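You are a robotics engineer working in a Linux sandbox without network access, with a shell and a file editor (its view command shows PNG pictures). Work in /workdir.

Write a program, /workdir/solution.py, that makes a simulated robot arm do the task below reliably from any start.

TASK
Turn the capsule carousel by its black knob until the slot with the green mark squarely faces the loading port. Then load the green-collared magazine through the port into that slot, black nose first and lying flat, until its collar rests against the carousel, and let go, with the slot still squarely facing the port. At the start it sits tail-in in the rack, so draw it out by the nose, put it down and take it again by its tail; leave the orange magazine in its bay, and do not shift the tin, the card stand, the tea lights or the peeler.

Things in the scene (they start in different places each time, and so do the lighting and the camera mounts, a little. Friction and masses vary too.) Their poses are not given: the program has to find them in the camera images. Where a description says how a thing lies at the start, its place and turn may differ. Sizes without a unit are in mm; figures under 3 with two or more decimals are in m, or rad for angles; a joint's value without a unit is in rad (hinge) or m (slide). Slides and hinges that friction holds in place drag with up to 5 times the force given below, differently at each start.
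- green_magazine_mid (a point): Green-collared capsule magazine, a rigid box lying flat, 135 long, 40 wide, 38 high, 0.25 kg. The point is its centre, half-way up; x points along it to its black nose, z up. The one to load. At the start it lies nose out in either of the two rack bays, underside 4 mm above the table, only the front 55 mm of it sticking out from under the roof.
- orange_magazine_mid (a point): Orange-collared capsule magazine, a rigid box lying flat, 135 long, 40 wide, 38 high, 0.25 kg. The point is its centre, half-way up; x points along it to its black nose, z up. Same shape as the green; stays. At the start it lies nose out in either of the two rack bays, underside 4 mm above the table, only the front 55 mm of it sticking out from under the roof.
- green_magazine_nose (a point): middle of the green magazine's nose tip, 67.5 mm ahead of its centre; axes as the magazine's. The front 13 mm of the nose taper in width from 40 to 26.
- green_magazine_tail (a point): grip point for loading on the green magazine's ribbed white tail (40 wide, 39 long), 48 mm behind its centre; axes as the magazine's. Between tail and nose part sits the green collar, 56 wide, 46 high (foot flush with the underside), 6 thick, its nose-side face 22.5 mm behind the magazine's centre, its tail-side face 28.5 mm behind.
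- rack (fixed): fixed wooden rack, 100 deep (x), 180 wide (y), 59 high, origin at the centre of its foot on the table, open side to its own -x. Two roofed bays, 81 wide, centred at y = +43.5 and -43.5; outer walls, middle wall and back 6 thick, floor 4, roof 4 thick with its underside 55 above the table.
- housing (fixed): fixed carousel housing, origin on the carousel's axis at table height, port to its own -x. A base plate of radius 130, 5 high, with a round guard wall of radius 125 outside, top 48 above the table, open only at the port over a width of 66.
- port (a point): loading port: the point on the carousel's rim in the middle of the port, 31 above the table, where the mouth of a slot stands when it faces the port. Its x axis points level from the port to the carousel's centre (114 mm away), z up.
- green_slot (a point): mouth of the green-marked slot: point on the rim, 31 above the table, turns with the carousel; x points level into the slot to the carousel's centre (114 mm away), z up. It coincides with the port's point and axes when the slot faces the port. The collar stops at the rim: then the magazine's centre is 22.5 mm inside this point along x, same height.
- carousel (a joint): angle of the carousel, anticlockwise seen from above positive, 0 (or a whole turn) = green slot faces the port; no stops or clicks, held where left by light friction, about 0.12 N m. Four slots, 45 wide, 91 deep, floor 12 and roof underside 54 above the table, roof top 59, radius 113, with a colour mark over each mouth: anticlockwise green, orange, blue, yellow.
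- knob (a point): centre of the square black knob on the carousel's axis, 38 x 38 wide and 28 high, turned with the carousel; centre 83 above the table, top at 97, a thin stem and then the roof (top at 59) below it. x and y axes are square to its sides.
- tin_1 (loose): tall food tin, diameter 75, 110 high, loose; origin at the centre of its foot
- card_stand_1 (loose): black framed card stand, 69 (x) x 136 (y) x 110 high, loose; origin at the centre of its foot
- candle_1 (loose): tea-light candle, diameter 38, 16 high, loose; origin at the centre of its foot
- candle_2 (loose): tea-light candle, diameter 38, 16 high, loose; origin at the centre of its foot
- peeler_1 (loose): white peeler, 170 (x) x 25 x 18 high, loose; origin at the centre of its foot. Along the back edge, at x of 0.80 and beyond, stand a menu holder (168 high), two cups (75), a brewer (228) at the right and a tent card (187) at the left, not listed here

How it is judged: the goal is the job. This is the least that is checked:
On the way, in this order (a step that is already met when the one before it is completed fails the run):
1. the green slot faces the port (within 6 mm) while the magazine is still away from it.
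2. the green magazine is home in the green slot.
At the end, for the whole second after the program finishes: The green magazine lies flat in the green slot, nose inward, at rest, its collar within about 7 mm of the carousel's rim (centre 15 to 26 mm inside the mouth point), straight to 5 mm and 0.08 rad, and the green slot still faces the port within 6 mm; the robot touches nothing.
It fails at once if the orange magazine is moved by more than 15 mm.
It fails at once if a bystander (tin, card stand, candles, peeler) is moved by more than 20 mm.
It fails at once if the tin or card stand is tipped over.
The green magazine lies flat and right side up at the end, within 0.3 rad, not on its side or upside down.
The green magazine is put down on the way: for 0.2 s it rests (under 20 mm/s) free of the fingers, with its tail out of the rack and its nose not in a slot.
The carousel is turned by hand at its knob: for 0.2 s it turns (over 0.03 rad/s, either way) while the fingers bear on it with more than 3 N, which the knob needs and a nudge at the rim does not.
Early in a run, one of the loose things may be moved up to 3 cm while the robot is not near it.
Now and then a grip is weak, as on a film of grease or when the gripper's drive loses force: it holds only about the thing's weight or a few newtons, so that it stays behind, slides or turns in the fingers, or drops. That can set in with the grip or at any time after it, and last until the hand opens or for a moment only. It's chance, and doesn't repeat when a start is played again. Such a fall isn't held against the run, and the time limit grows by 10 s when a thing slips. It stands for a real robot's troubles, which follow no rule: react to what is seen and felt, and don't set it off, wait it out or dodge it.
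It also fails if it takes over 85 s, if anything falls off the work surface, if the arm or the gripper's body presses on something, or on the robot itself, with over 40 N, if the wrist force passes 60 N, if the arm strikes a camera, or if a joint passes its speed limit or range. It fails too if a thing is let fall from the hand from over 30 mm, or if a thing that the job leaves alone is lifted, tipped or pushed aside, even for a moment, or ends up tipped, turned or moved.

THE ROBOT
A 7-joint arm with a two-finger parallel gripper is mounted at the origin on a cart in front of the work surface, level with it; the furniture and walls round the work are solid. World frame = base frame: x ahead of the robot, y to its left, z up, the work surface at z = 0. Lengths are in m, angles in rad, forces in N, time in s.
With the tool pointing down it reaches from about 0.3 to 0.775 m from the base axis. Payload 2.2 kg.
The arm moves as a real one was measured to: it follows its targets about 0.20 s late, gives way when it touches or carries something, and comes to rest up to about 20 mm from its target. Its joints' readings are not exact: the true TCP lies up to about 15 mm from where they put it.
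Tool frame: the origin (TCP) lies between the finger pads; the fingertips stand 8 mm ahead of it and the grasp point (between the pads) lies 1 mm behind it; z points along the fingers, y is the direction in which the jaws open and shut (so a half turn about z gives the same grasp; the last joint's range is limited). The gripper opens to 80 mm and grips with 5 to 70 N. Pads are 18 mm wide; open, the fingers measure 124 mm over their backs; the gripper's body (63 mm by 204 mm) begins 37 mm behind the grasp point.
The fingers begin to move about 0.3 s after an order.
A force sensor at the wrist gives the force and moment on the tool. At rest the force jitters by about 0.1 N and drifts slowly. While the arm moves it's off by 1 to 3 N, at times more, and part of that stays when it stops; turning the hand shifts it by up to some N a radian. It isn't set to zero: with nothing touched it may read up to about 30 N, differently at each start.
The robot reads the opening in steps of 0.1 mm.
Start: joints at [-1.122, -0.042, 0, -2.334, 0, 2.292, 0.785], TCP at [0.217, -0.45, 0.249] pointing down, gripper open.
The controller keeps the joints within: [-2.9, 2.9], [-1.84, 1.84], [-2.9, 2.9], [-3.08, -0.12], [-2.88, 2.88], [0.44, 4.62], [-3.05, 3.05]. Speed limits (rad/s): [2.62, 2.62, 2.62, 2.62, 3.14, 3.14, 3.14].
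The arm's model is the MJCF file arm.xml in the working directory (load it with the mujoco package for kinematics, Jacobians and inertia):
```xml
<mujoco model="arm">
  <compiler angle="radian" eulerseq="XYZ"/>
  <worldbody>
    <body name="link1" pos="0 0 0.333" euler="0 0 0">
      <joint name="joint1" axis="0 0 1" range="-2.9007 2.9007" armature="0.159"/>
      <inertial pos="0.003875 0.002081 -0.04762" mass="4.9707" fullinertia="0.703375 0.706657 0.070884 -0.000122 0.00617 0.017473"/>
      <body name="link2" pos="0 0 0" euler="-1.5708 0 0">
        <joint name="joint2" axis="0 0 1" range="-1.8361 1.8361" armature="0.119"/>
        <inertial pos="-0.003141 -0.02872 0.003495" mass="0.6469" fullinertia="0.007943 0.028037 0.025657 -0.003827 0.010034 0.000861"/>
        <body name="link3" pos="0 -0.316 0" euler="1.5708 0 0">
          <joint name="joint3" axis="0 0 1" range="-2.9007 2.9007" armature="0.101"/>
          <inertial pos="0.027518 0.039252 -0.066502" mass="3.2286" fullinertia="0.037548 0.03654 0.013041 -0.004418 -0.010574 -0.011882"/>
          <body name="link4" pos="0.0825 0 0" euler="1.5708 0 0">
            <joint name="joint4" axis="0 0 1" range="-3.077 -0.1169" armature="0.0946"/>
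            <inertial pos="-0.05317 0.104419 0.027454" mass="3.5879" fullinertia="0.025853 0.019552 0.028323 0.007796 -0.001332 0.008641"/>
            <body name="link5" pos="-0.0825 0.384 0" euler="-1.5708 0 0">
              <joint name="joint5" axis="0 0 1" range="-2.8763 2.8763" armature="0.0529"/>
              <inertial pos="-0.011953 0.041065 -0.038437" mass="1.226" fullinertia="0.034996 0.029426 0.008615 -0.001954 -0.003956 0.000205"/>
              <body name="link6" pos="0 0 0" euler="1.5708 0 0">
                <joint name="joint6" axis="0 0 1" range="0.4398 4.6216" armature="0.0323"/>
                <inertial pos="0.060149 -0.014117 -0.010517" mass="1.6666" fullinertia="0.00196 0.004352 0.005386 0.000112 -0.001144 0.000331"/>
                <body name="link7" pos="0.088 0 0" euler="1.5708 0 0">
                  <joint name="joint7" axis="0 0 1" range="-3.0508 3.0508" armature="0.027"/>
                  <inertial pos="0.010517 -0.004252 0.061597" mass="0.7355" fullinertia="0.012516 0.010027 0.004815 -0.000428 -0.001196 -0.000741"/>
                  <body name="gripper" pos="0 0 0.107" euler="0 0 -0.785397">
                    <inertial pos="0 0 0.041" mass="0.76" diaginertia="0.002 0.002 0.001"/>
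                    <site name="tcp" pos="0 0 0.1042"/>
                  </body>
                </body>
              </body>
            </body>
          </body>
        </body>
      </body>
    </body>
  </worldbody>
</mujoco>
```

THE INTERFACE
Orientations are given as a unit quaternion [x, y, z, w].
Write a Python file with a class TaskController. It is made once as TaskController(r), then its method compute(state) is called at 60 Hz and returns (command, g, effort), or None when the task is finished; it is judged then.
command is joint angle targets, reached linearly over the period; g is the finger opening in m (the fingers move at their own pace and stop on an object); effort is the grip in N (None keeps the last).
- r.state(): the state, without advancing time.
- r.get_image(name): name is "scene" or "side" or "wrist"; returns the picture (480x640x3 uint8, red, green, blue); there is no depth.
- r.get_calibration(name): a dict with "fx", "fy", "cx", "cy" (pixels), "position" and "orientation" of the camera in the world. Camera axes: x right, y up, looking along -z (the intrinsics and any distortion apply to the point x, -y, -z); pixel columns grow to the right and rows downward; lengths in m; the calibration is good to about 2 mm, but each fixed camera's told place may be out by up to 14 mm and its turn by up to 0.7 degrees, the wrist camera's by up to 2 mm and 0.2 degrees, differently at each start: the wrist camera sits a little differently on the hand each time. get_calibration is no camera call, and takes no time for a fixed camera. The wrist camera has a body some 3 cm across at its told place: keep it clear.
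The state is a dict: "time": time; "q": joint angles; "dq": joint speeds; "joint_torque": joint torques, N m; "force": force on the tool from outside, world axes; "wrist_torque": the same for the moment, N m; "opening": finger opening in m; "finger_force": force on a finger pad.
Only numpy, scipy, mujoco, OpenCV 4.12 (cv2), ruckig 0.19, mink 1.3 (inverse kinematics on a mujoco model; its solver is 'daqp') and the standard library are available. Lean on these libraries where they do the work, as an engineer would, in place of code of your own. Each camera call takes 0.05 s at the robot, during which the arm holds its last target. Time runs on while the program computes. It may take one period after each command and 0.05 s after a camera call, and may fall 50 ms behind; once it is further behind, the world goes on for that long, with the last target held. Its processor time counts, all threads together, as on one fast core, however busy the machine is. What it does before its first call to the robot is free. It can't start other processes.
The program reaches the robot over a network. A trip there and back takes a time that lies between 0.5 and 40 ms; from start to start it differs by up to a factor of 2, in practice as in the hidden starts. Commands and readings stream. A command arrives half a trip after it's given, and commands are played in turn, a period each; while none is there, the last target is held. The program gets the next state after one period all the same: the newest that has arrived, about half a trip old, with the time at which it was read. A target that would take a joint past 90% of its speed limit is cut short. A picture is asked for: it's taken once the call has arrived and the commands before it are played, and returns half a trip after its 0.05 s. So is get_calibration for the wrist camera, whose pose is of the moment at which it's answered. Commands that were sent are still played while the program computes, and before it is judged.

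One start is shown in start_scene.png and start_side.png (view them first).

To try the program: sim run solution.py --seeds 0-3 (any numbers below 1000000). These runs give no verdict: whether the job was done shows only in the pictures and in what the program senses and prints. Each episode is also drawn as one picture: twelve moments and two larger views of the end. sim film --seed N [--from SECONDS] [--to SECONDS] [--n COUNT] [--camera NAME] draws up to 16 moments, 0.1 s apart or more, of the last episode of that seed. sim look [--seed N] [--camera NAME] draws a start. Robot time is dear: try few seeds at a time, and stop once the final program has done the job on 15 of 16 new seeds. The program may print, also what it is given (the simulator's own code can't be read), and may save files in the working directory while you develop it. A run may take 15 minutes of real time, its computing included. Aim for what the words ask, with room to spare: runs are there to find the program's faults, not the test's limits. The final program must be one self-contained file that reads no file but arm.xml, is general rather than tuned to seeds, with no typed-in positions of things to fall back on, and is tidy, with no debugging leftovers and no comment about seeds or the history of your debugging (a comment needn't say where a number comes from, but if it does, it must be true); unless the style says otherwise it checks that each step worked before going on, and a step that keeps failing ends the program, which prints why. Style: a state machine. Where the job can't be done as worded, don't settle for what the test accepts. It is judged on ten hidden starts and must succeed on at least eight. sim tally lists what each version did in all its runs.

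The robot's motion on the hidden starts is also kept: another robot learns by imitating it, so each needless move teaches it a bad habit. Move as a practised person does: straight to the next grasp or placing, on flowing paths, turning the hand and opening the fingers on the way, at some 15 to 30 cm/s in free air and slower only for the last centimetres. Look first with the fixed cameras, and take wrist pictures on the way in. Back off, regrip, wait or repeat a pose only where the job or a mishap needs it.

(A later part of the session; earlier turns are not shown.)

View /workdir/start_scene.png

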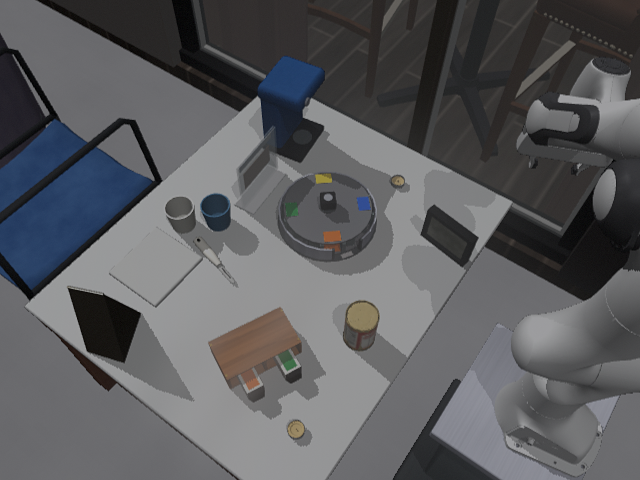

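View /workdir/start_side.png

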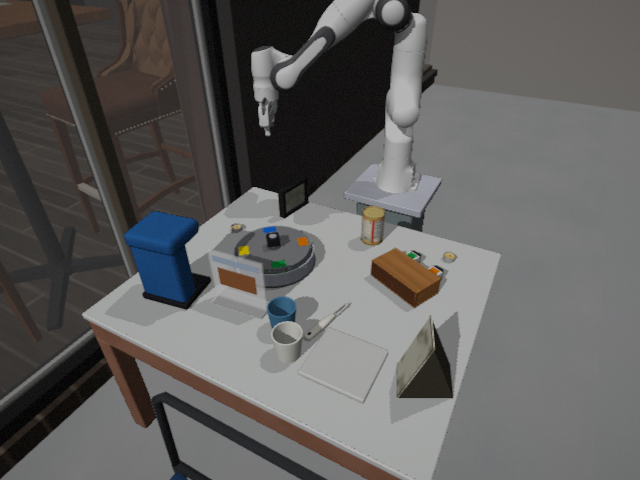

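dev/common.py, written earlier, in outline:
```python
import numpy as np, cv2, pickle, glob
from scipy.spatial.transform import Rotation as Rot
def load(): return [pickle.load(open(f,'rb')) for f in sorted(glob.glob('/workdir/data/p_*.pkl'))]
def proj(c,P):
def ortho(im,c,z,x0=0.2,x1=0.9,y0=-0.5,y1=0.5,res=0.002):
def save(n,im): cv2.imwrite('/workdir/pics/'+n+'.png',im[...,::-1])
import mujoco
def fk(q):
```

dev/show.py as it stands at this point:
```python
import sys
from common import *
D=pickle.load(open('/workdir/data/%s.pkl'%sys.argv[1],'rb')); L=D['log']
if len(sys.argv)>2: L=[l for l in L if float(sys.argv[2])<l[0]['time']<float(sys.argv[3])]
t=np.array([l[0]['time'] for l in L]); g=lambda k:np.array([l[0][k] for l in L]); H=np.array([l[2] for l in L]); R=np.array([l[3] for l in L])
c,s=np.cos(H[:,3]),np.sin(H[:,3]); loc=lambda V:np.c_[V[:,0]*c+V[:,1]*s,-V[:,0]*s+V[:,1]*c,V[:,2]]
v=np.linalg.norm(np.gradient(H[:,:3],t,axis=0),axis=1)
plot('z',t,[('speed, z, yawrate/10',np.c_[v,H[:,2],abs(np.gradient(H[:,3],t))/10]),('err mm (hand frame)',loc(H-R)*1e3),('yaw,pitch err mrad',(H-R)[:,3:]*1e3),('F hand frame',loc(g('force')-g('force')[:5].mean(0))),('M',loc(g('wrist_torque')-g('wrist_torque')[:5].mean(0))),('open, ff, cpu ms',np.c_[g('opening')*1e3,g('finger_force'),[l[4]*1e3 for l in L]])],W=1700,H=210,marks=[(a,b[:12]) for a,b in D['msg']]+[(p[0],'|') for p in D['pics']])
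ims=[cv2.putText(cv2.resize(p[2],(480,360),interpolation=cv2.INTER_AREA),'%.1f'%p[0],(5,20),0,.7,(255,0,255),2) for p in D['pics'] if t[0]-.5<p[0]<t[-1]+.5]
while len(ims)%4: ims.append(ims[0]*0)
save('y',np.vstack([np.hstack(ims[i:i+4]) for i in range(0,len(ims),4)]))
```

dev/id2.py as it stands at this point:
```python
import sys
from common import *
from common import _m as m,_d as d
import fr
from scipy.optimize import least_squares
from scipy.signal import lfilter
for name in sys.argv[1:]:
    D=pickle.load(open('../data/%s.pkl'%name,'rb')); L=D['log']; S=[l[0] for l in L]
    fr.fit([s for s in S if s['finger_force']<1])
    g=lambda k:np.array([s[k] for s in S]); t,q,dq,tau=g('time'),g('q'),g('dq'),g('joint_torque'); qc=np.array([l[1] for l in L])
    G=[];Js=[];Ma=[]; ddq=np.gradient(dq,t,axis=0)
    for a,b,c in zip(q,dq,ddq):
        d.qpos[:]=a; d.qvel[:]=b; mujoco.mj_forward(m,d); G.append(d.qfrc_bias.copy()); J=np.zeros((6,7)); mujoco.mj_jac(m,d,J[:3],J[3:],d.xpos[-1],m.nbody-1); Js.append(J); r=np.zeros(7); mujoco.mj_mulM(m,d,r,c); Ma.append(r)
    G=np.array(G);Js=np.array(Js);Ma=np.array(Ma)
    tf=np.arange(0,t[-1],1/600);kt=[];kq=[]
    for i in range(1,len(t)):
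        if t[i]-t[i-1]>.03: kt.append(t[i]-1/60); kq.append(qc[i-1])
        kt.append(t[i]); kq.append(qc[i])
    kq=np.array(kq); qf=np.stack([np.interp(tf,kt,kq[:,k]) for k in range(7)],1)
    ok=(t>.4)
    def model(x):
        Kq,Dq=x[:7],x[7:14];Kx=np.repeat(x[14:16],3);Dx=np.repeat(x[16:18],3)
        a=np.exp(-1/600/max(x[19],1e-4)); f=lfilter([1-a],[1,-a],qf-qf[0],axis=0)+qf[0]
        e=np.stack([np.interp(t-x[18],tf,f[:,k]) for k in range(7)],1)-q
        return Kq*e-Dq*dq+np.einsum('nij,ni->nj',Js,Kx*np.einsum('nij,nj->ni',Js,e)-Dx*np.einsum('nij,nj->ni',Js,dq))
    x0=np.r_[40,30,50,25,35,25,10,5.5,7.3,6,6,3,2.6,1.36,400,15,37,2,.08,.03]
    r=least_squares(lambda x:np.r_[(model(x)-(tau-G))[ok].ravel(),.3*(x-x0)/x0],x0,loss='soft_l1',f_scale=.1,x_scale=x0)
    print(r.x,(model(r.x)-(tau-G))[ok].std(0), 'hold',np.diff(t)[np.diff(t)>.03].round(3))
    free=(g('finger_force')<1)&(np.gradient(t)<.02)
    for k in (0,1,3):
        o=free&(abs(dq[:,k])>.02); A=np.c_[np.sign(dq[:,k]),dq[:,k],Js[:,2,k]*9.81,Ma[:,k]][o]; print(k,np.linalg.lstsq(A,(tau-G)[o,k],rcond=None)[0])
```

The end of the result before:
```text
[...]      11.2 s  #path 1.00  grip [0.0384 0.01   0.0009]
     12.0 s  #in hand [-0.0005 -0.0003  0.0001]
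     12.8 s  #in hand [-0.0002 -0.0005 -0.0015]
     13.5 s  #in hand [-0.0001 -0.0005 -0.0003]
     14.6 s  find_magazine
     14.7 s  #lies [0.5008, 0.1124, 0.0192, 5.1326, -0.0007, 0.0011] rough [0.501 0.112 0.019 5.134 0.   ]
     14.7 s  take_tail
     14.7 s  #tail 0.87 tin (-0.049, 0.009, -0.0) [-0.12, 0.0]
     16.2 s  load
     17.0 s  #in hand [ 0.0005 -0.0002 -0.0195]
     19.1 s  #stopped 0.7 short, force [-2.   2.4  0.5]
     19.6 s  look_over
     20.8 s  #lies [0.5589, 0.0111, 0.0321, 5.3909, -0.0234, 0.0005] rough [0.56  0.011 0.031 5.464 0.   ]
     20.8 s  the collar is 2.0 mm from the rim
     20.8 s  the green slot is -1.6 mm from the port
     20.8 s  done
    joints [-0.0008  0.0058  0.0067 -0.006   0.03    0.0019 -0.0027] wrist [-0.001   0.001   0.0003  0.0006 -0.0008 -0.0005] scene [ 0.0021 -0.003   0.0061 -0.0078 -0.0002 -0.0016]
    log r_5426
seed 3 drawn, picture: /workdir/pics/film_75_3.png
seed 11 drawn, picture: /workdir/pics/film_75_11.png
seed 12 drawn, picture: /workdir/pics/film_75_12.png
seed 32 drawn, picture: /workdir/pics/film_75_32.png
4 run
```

```bash
cd /workdir/dev; cat > chk.py <<'E'
import os,sys; os.chdir('/workdir'); sys.path.insert(0,'dev')
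import common as C
exec(open('solution.py').read())
np.set_printoptions(precision=4,suppress=True,linewidth=200)
d=C.load()[0]; arm=Arm(); rows=[]
for name in sys.argv[1:]:
    D=C.pickle.load(open('data/%s.pkl'%name,'rb')); S=[p for p in D['pics'] if p[1]=='scene']
    a,b=S[0][2],S[-1][2]; df=np.clip(np.abs(a.astype(int)-b)*3,0,255).astype(np.uint8)
    rows.append(np.hstack([cv2.putText(np.clip(x[150:480,190:500]*k,0,255).astype(np.uint8),name,(3,15),0,.5,(255,0,255)) for x,k in((a,1.4),(b,1.4),(df,1))]))
while len(rows)%2: rows.append(rows[0]*0)
C.save('z',np.vstack([np.hstack(rows[i:i+2]) for i in range(0,len(rows),2)]))
E
python chk.py r_6407 r_10982 r_5863 r_5426; python - <<'E'
import pickle,numpy as np
np.set_printoptions(precision=4,suppress=True,linewidth=200)
for n in ('r_5863','r_5426'):
  D=pickle.load(open('../data/%s.pkl'%n,'rb'))
  for t,c,im,q,dq,x in D['pics'][:12]: print(round(t,1),c,x[:7],x[7:13],x[19:22],x[32:39])
E
cd ..; sim film --seed 11 --from 9.5 --to 24 --n 16 --camera side
```

View /workdir/pics/z.png

```text
0.1 scene [0. 0. 0. 0. 0. 0. 0.] [0. 0. 0. 0. 0. 0.] [0. 0. 0.] [0. 0. 0. 0. 0. 0. 0.]
2.2 wrist [0. 0. 0. 0. 0. 0. 0.] [-0.     -0.0012  0.0057 -0.0072 -0.0037  0.0028] [0. 0. 0.] [ 0.5883 -0.0326  0.0111  2.3416  0.5799  0.3355  0.5443]
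2.6 wrist [ 0.0031 -0.0055  0.0038 -0.0027  0.0063 -0.0237 -0.0028] [ 0.0051 -0.0038  0.0047 -0.006  -0.0057  0.0018] [-0.0001  0.0001 -0.0003] [ 0.5967 -0.0349  0.0126  2.3434  0.5875  0.3332  0.5462]
3.2 scene [ 0.0005  0.0093  0.0278  0.0083  0.0131 -0.0122  0.021 ] [ 0.0087  0.0023  0.005  -0.0067 -0.0091  0.0019] [ 0.0002  0.0003 -0.0006] [ 0.604  -0.0253  0.0134  2.3451  0.5942  0.3425  0.5476]
6.5 wrist [ 0.0005  0.0093  0.0278  0.0083  0.0131 -0.0122  0.021 ] [ 0.0087  0.0023  0.005  -0.0067 -0.0091  0.0019] [ 0.0002  0.0003 -0.0006] [ 0.604  -0.0253  2.345   2.3451  0.5942  0.3425  0.5476]
6.6 scene [-0.0045  0.0235  0.0245  0.0258  0.0159 -0.0151  0.0084] [ 0.0098 -0.0012  0.0044 -0.0058 -0.0097 -0.0006] [-0.0008  0.0016 -0.0007] [ 0.6064 -0.0294  2.3511  2.3476  0.5956  0.3386  0.5502]
8.4 wrist [-0.0045  0.0235  0.0245  0.0258  0.0159 -0.0151  0.0084] [ 0.0098 -0.0012  0.0044 -0.0058 -0.0097 -0.0006] [-0.0008  0.0016 -0.0007] [ 0.6064 -0.0294  2.3511  2.3476  0.5956  0.3386  0.5502]
9.0 wrist [-0.0012  0.0216  0.022   0.0229  0.0185 -0.0141  0.0096] [ 0.0098 -0.0006  0.0045 -0.0059 -0.009   0.0009] [-0.0009  0.0015 -0.0005] [ 0.6057 -0.0288  2.3453  2.3533  0.5952  0.3388  0.5485]
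9.4 wrist [-0.004   0.0211  0.0206  0.0243  0.0212 -0.0156  0.0077] [ 0.0103 -0.0011  0.0051 -0.0068 -0.0081  0.0027] [-0.0009  0.0016 -0.0004] [ 0.6062 -0.0312  2.3412  2.3479  0.5933  0.3402  0.5481]
10.0 scene [-0.004   0.0201  0.019   0.0231  0.0224 -0.0156  0.006 ] [ 0.0105 -0.0015  0.0052 -0.0069 -0.0077  0.0033] [-0.0009  0.0015 -0.0003] [ 0.6059 -0.0321  2.3405  2.3466  0.5933  0.3398  0.547 ]
11.3 wrist [-0.004   0.0201  0.019   0.0231  0.0224 -0.0156  0.006 ] [ 0.0105 -0.0015  0.0052 -0.0069 -0.0077  0.0033] [-0.0009  0.0015 -0.0003] [ 0.6059 -0.0321  2.3405  2.3466  0.5933  0.3398  0.547 ]
12.1 wrist [-0.0041  0.0202  0.0189  0.0235  0.0224 -0.0159  0.0061] [ 0.0106 -0.0015  0.0052 -0.0069 -0.0076  0.0035] [-0.0009  0.0016 -0.0002] [ 0.606  -0.0322  2.3403  2.3463  0.5934  0.3398  0.5468]
0.1 scene [0. 0. 0. 0. 0. 0. 0.] [0. 0. 0. 0. 0. 0.] [0. 0. 0.] [0. 0. 0. 0. 0. 0. 0.]
2.9 wrist [0. 0. 0. 0. 0. 0. 0.] [ 0.0007 -0.0009  0.0059 -0.0077  0.0004 -0.0002] [0. 0. 0.] [ 0.6154 -0.0587 -1.6274  2.2448  0.6189  0.2918  0.3043]
3.3 wrist [ 0.0021  0.007   0.0057 -0.0053  0.0292  0.0006 -0.0023] [ 0.0016 -0.0021  0.0056 -0.0073  0.0003 -0.0001] [ 0.     -0.      0.0002] [ 0.6166 -0.0602 -1.6275  2.2447  0.6201  0.2903  0.3044]
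3.9 scene [-0.0017  0.005   0.0089 -0.0078  0.03    0.0013 -0.0018] [ 0.0011 -0.0019  0.0056 -0.0074  0.0001 -0.0011] [-0.0002  0.      0.0003] [ 0.6163 -0.0598 -1.6262  2.2458  0.6194  0.2908  0.3054]
7.3 wrist [-0.0017  0.005   0.0089 -0.0078  0.03    0.0013 -0.0018] [ 0.0011 -0.0019  0.0056 -0.0074  0.0001 -0.0011] [-0.0002  0.      0.0003] [ 0.6163 -0.0598 -4.0302  2.2458  0.6194  0.2908  0.3054]
7.4 scene [-0.0005  0.0055  0.0081 -0.0076  0.0298  0.0025 -0.0008] [ 0.0018 -0.0025  0.0055 -0.0072 -0.0001 -0.0011] [-0.0009  0.0009  0.0001] [ 0.6174 -0.0604 -4.0277  2.2458  0.6205  0.2901  0.3054]
9.2 wrist [-0.0005  0.0055  0.0081 -0.0076  0.0298  0.0025 -0.0008] [ 0.0018 -0.0025  0.0055 -0.0072 -0.0001 -0.0011] [-0.0009  0.0009  0.0001] [ 0.6174 -0.0604 -4.0277  2.2458  0.6205  0.2901  0.3054]
9.7 wrist [-0.001   0.006   0.0083 -0.0066  0.0293  0.0021 -0.001 ] [ 0.0018 -0.0027  0.0054 -0.0071 -0.0002 -0.0013] [-0.0009  0.0009  0.0001] [ 0.6176 -0.0607 -4.0294  2.246   0.6206  0.2899  0.3057]
10.1 wrist [-0.0002  0.006   0.0077 -0.0062  0.0296  0.0021 -0.0012] [ 0.0023 -0.0024  0.0059 -0.0076 -0.0001 -0.0012] [-0.001   0.0009  0.0001] [ 0.6177 -0.0606 -4.0297  2.2437  0.6206  0.2912  0.2998]
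10.7 scene [-0.0009  0.0054  0.007  -0.0068  0.0302  0.0021 -0.0024] [ 0.002  -0.0028  0.0061 -0.0078 -0.0001 -0.0013] [-0.001   0.001   0.0003] [ 0.6175 -0.0614 -4.0302  2.2423  0.62    0.2915  0.3042]
12.0 wrist [-0.0009  0.0054  0.007  -0.0068  0.0302  0.0021 -0.0024] [ 0.002  -0.0028  0.0061 -0.0078 -0.0001 -0.0013] [-0.001   0.001   0.0003] [ 0.6175 -0.0614 -4.0302  2.2423  0.62    0.2915  0.3042]
12.8 wrist [-0.0009  0.0055  0.0069 -0.0066  0.0302  0.002  -0.0024] [ 0.0021 -0.0029  0.0061 -0.0078 -0.0001 -0.0013] [-0.001   0.001   0.0003] [ 0.6176 -0.0614 -4.0303  2.2422  0.62    0.2915  0.3042]
picture: /workdir/pics/part_0_11.png
```

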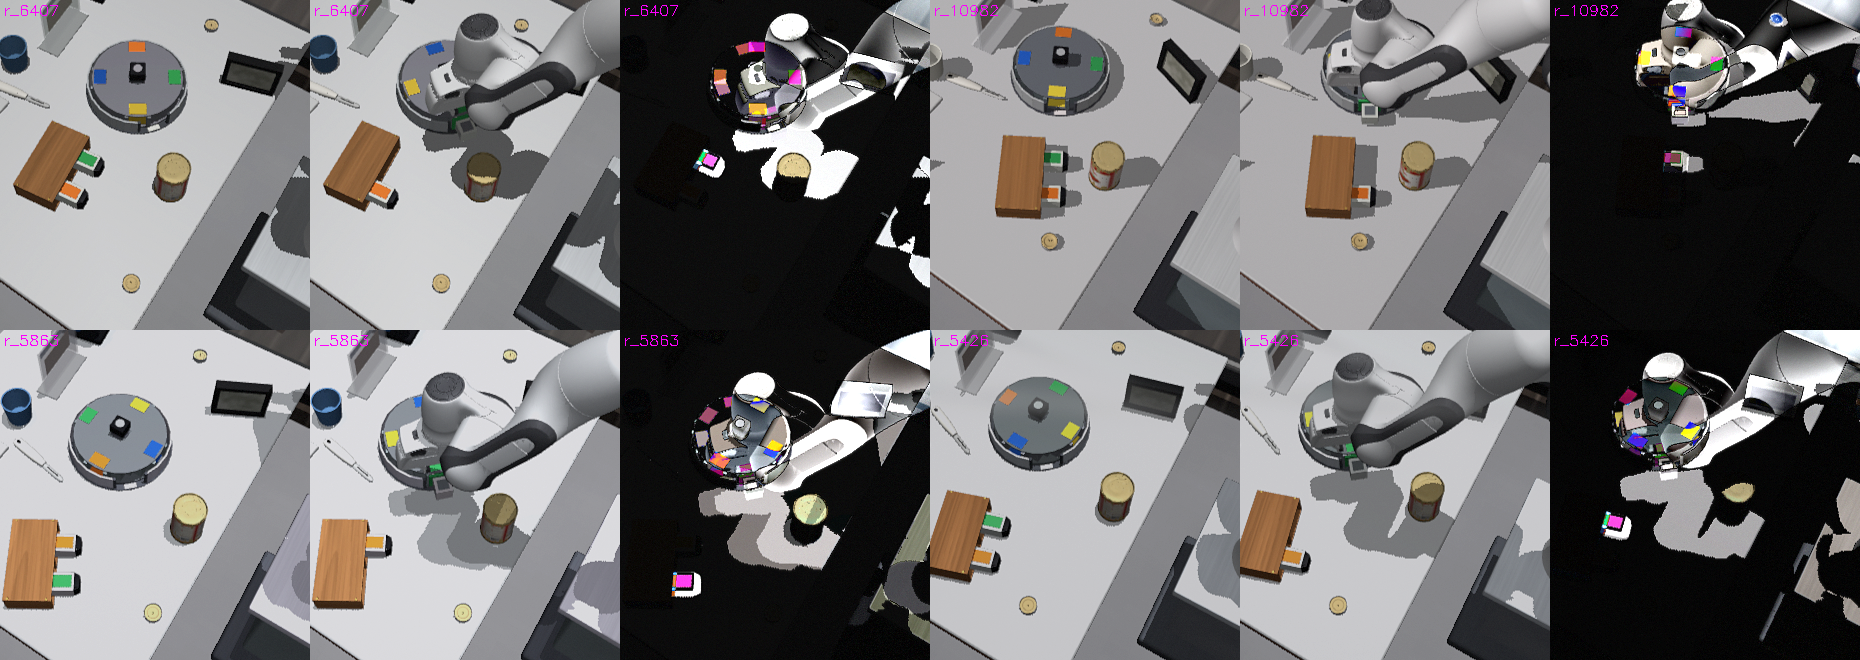

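```bash
cd /workdir/dev; cat > rp.py <<'E'
import os,sys; os.chdir('/workdir'); sys.path.insert(0,'dev')
import common as C
exec(open('solution.py').read())
np.set_printoptions(precision=4,suppress=True,linewidth=200)
d=C.load()[0]; arm=Arm(); T=[]
def run(g):
    try:
        while True: next(g)
    except StopIteration as e: return e.value
for name in sys.argv[1:]:
    D=C.pickle.load(open('data/%s.pkl'%name,'rb')); P=D['pics']
    B=Belief(arm,{k:d[k][1] for k in ('scene','side','wrist')},d['state']['q']); _,B.lens,B.mount=D['B']
    sh=Shot('scene',P[0][2]); a,s=find_carousel(B.view(sh)); B.reset('axis',a);B.reset('slot',s); run(B.observe(sh,'marks',MARKS,.008,50))
    for t,c,im,q,dq,x in P[1:3]:
        sh=Shot(c,im,q,dq); ax=B['axis']; r=find_carousel(B.view(sh),low=ax-.15,high=ax+.15)
        ok=run(B.observe(sh,'marks',MARKS,.008,30,hint=r[0]-ax)); v=B.view(sh); p,R=B.pose('marks'); f,px,n=MARKS.search(v,p,R,6); u=v.project(MARKS.points@R.T+p); e=((px-u)*n).sum(1)
        print(name,t,ok,(r[0]-ax),r[1]-s,f.sum(),(abs(e[f])<1.5).sum(),B['joints'],abs(dq).max())
        o=np.clip(im*1.3,0,255).astype(np.uint8)
        for k in u: cv2.circle(o,k.round().astype(int).tolist(),1,(255,0,255),-1)
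        T.append(o)
C.save('z',np.hstack(T[:2]))
E
python rp.py r_5863 r_5426 r_6407 r_10982 r_7568 r_16305 r_3425 r_2328
```

View /workdir/pics/z.png

View /workdir/pics/part_0_11.png

```text
r_5863 2.2417 True [ 0.0139 -0.007 ] 0.018438739650226327 87 75 [ 0.0017  0.0057  0.0059 -0.007   0.0396  0.0048 -0.0131] 0.6108221937248294
r_5863 2.6333 True [ 0.001 -0.003] -0.0006474809931498408 131 123 [ 0.0152  0.009   0.0044 -0.0008  0.0344  0.0005  0.0087] 0.455399660169467
r_5426 2.8667 True [ 0.0042 -0.0093] 0.01746169279950749 102 102 [ 0.0011  0.0072  0.005  -0.005   0.0292  0.0006 -0.0043] 0.5452159930547474
r_5426 3.3167 True [0.0007 0.001 ] 0.00795918810619134 136 136 [-0.0023  0.0054  0.0087 -0.0072  0.0299  0.0012 -0.0027] 0.323738584036622
r_6407 2.4083 True [-0.004  -0.0168] -0.0018278083777678589 102 102 [ 0.0045  0.0071  0.0072 -0.0044  0.0273  0.001  -0.0019] 0.4167365957310131
r_6407 2.8167 True [-0.0001  0.0007] -0.0011583706180839926 136 136 [ 0.0006  0.0068  0.0084 -0.0052  0.0298  0.0027 -0.0062] 0.32532192354971423
r_10982 2.375 True [ 0.0071 -0.0082] 0.0007905254841253928 79 62 [ 0.0019  0.0038  0.0047 -0.0046  0.0188 -0.0047 -0.0047] 0.48555572912211226
r_10982 2.7833 True [ 0.0018 -0.0004] 0.001742546671369194 131 97 [ 0.0006  0.0054  0.013  -0.0042  0.0237  0.0007  0.0017] 0.40210582917207227
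r_7568 2.2333 True [-0.0114 -0.0184] -0.0013422592266942868 102 102 [ 0.005   0.0085  0.0086 -0.0034  0.0255  0.0047  0.0054] 0.6536795671262233
r_7568 2.675 True [-0.0015 -0.0001] -0.00626616681833303 136 136 [ 0.0023  0.0081  0.0091 -0.0047  0.0272  0.0044 -0.0011] 0.21643828161910542
r_16305 2.2583 True [ 0.0053 -0.0154] 0.013882585479041254 136 136 [ 0.0029  0.0028  0.0074 -0.0041  0.0265 -0.0053  0.0003] 0.7216927486788739
r_16305 2.6833 True [0.0009 0.0004] -0.0013240733048218156 136 136 [ 0.0046  0.0054  0.0069 -0.0005  0.0271 -0.0059  0.0001] 0.32222240765836146
r_3425 2.4 True [-0.0064 -0.0129] -0.007100717223957442 102 102 [ 0.0017  0.005   0.0072 -0.0019  0.0289 -0.0039 -0.0034] 0.6450755221766986
r_3425 2.8417 True [-0.0015 -0.0006] -0.008504855345673246 136 136 [ 0.0002  0.0057  0.0084 -0.002   0.0298 -0.0027 -0.0078] 0.23551485926153393
r_2328 2.3917 True [-0.0095 -0.0071] 0.003920992457667749 102 102 [-0.0004  0.0078  0.0048 -0.002   0.0293  0.0025 -0.001 ] 0.6112436530406828
r_2328 2.8333 True [-0.0018 -0.0007] -0.0034091592442735408 136 136 [-0.0028  0.0078  0.0064 -0.0025  0.0296  0.0012 -0.0058] 0.23001492847598903
```

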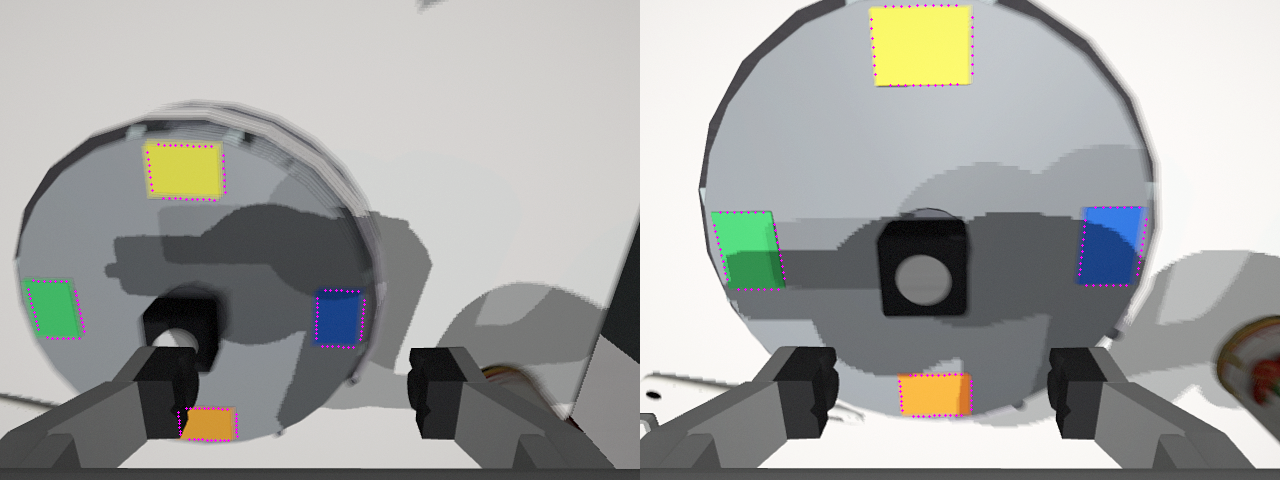

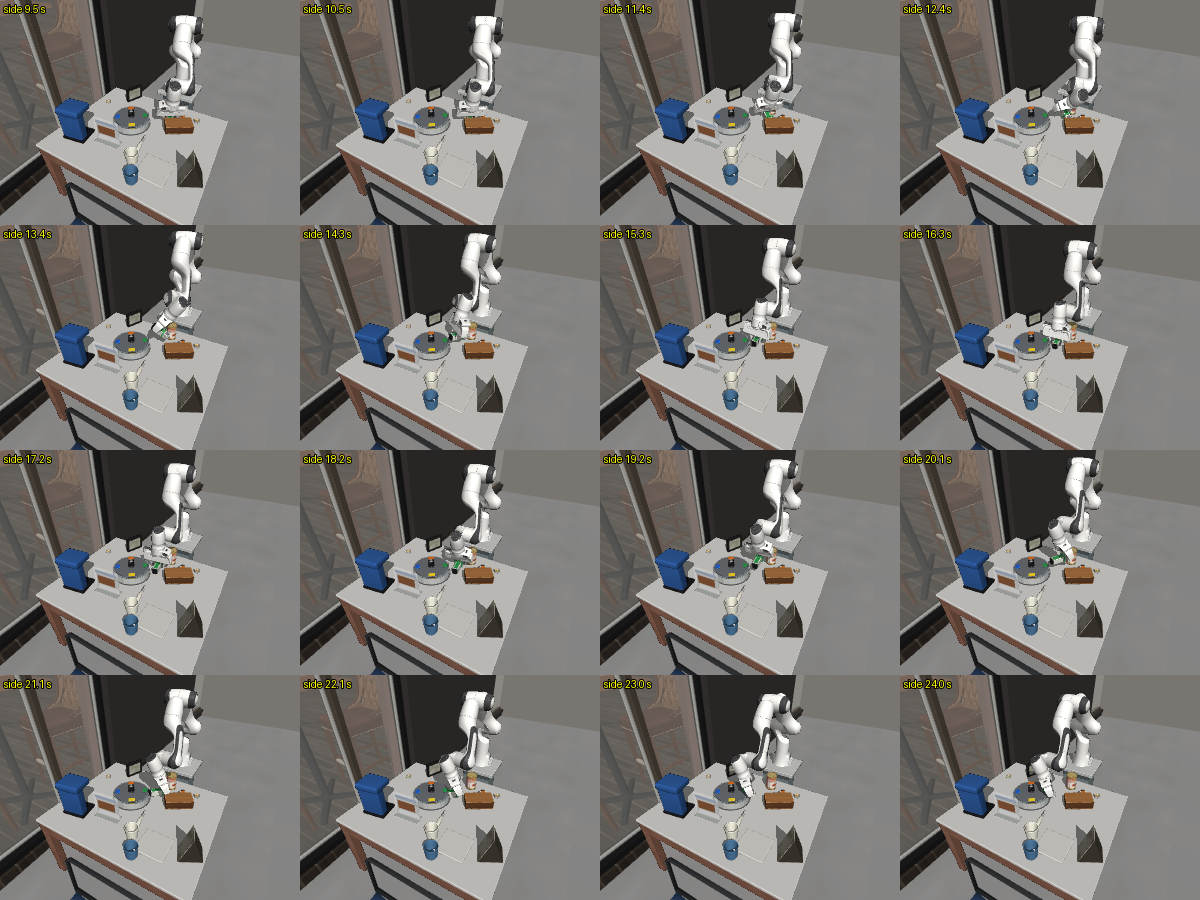

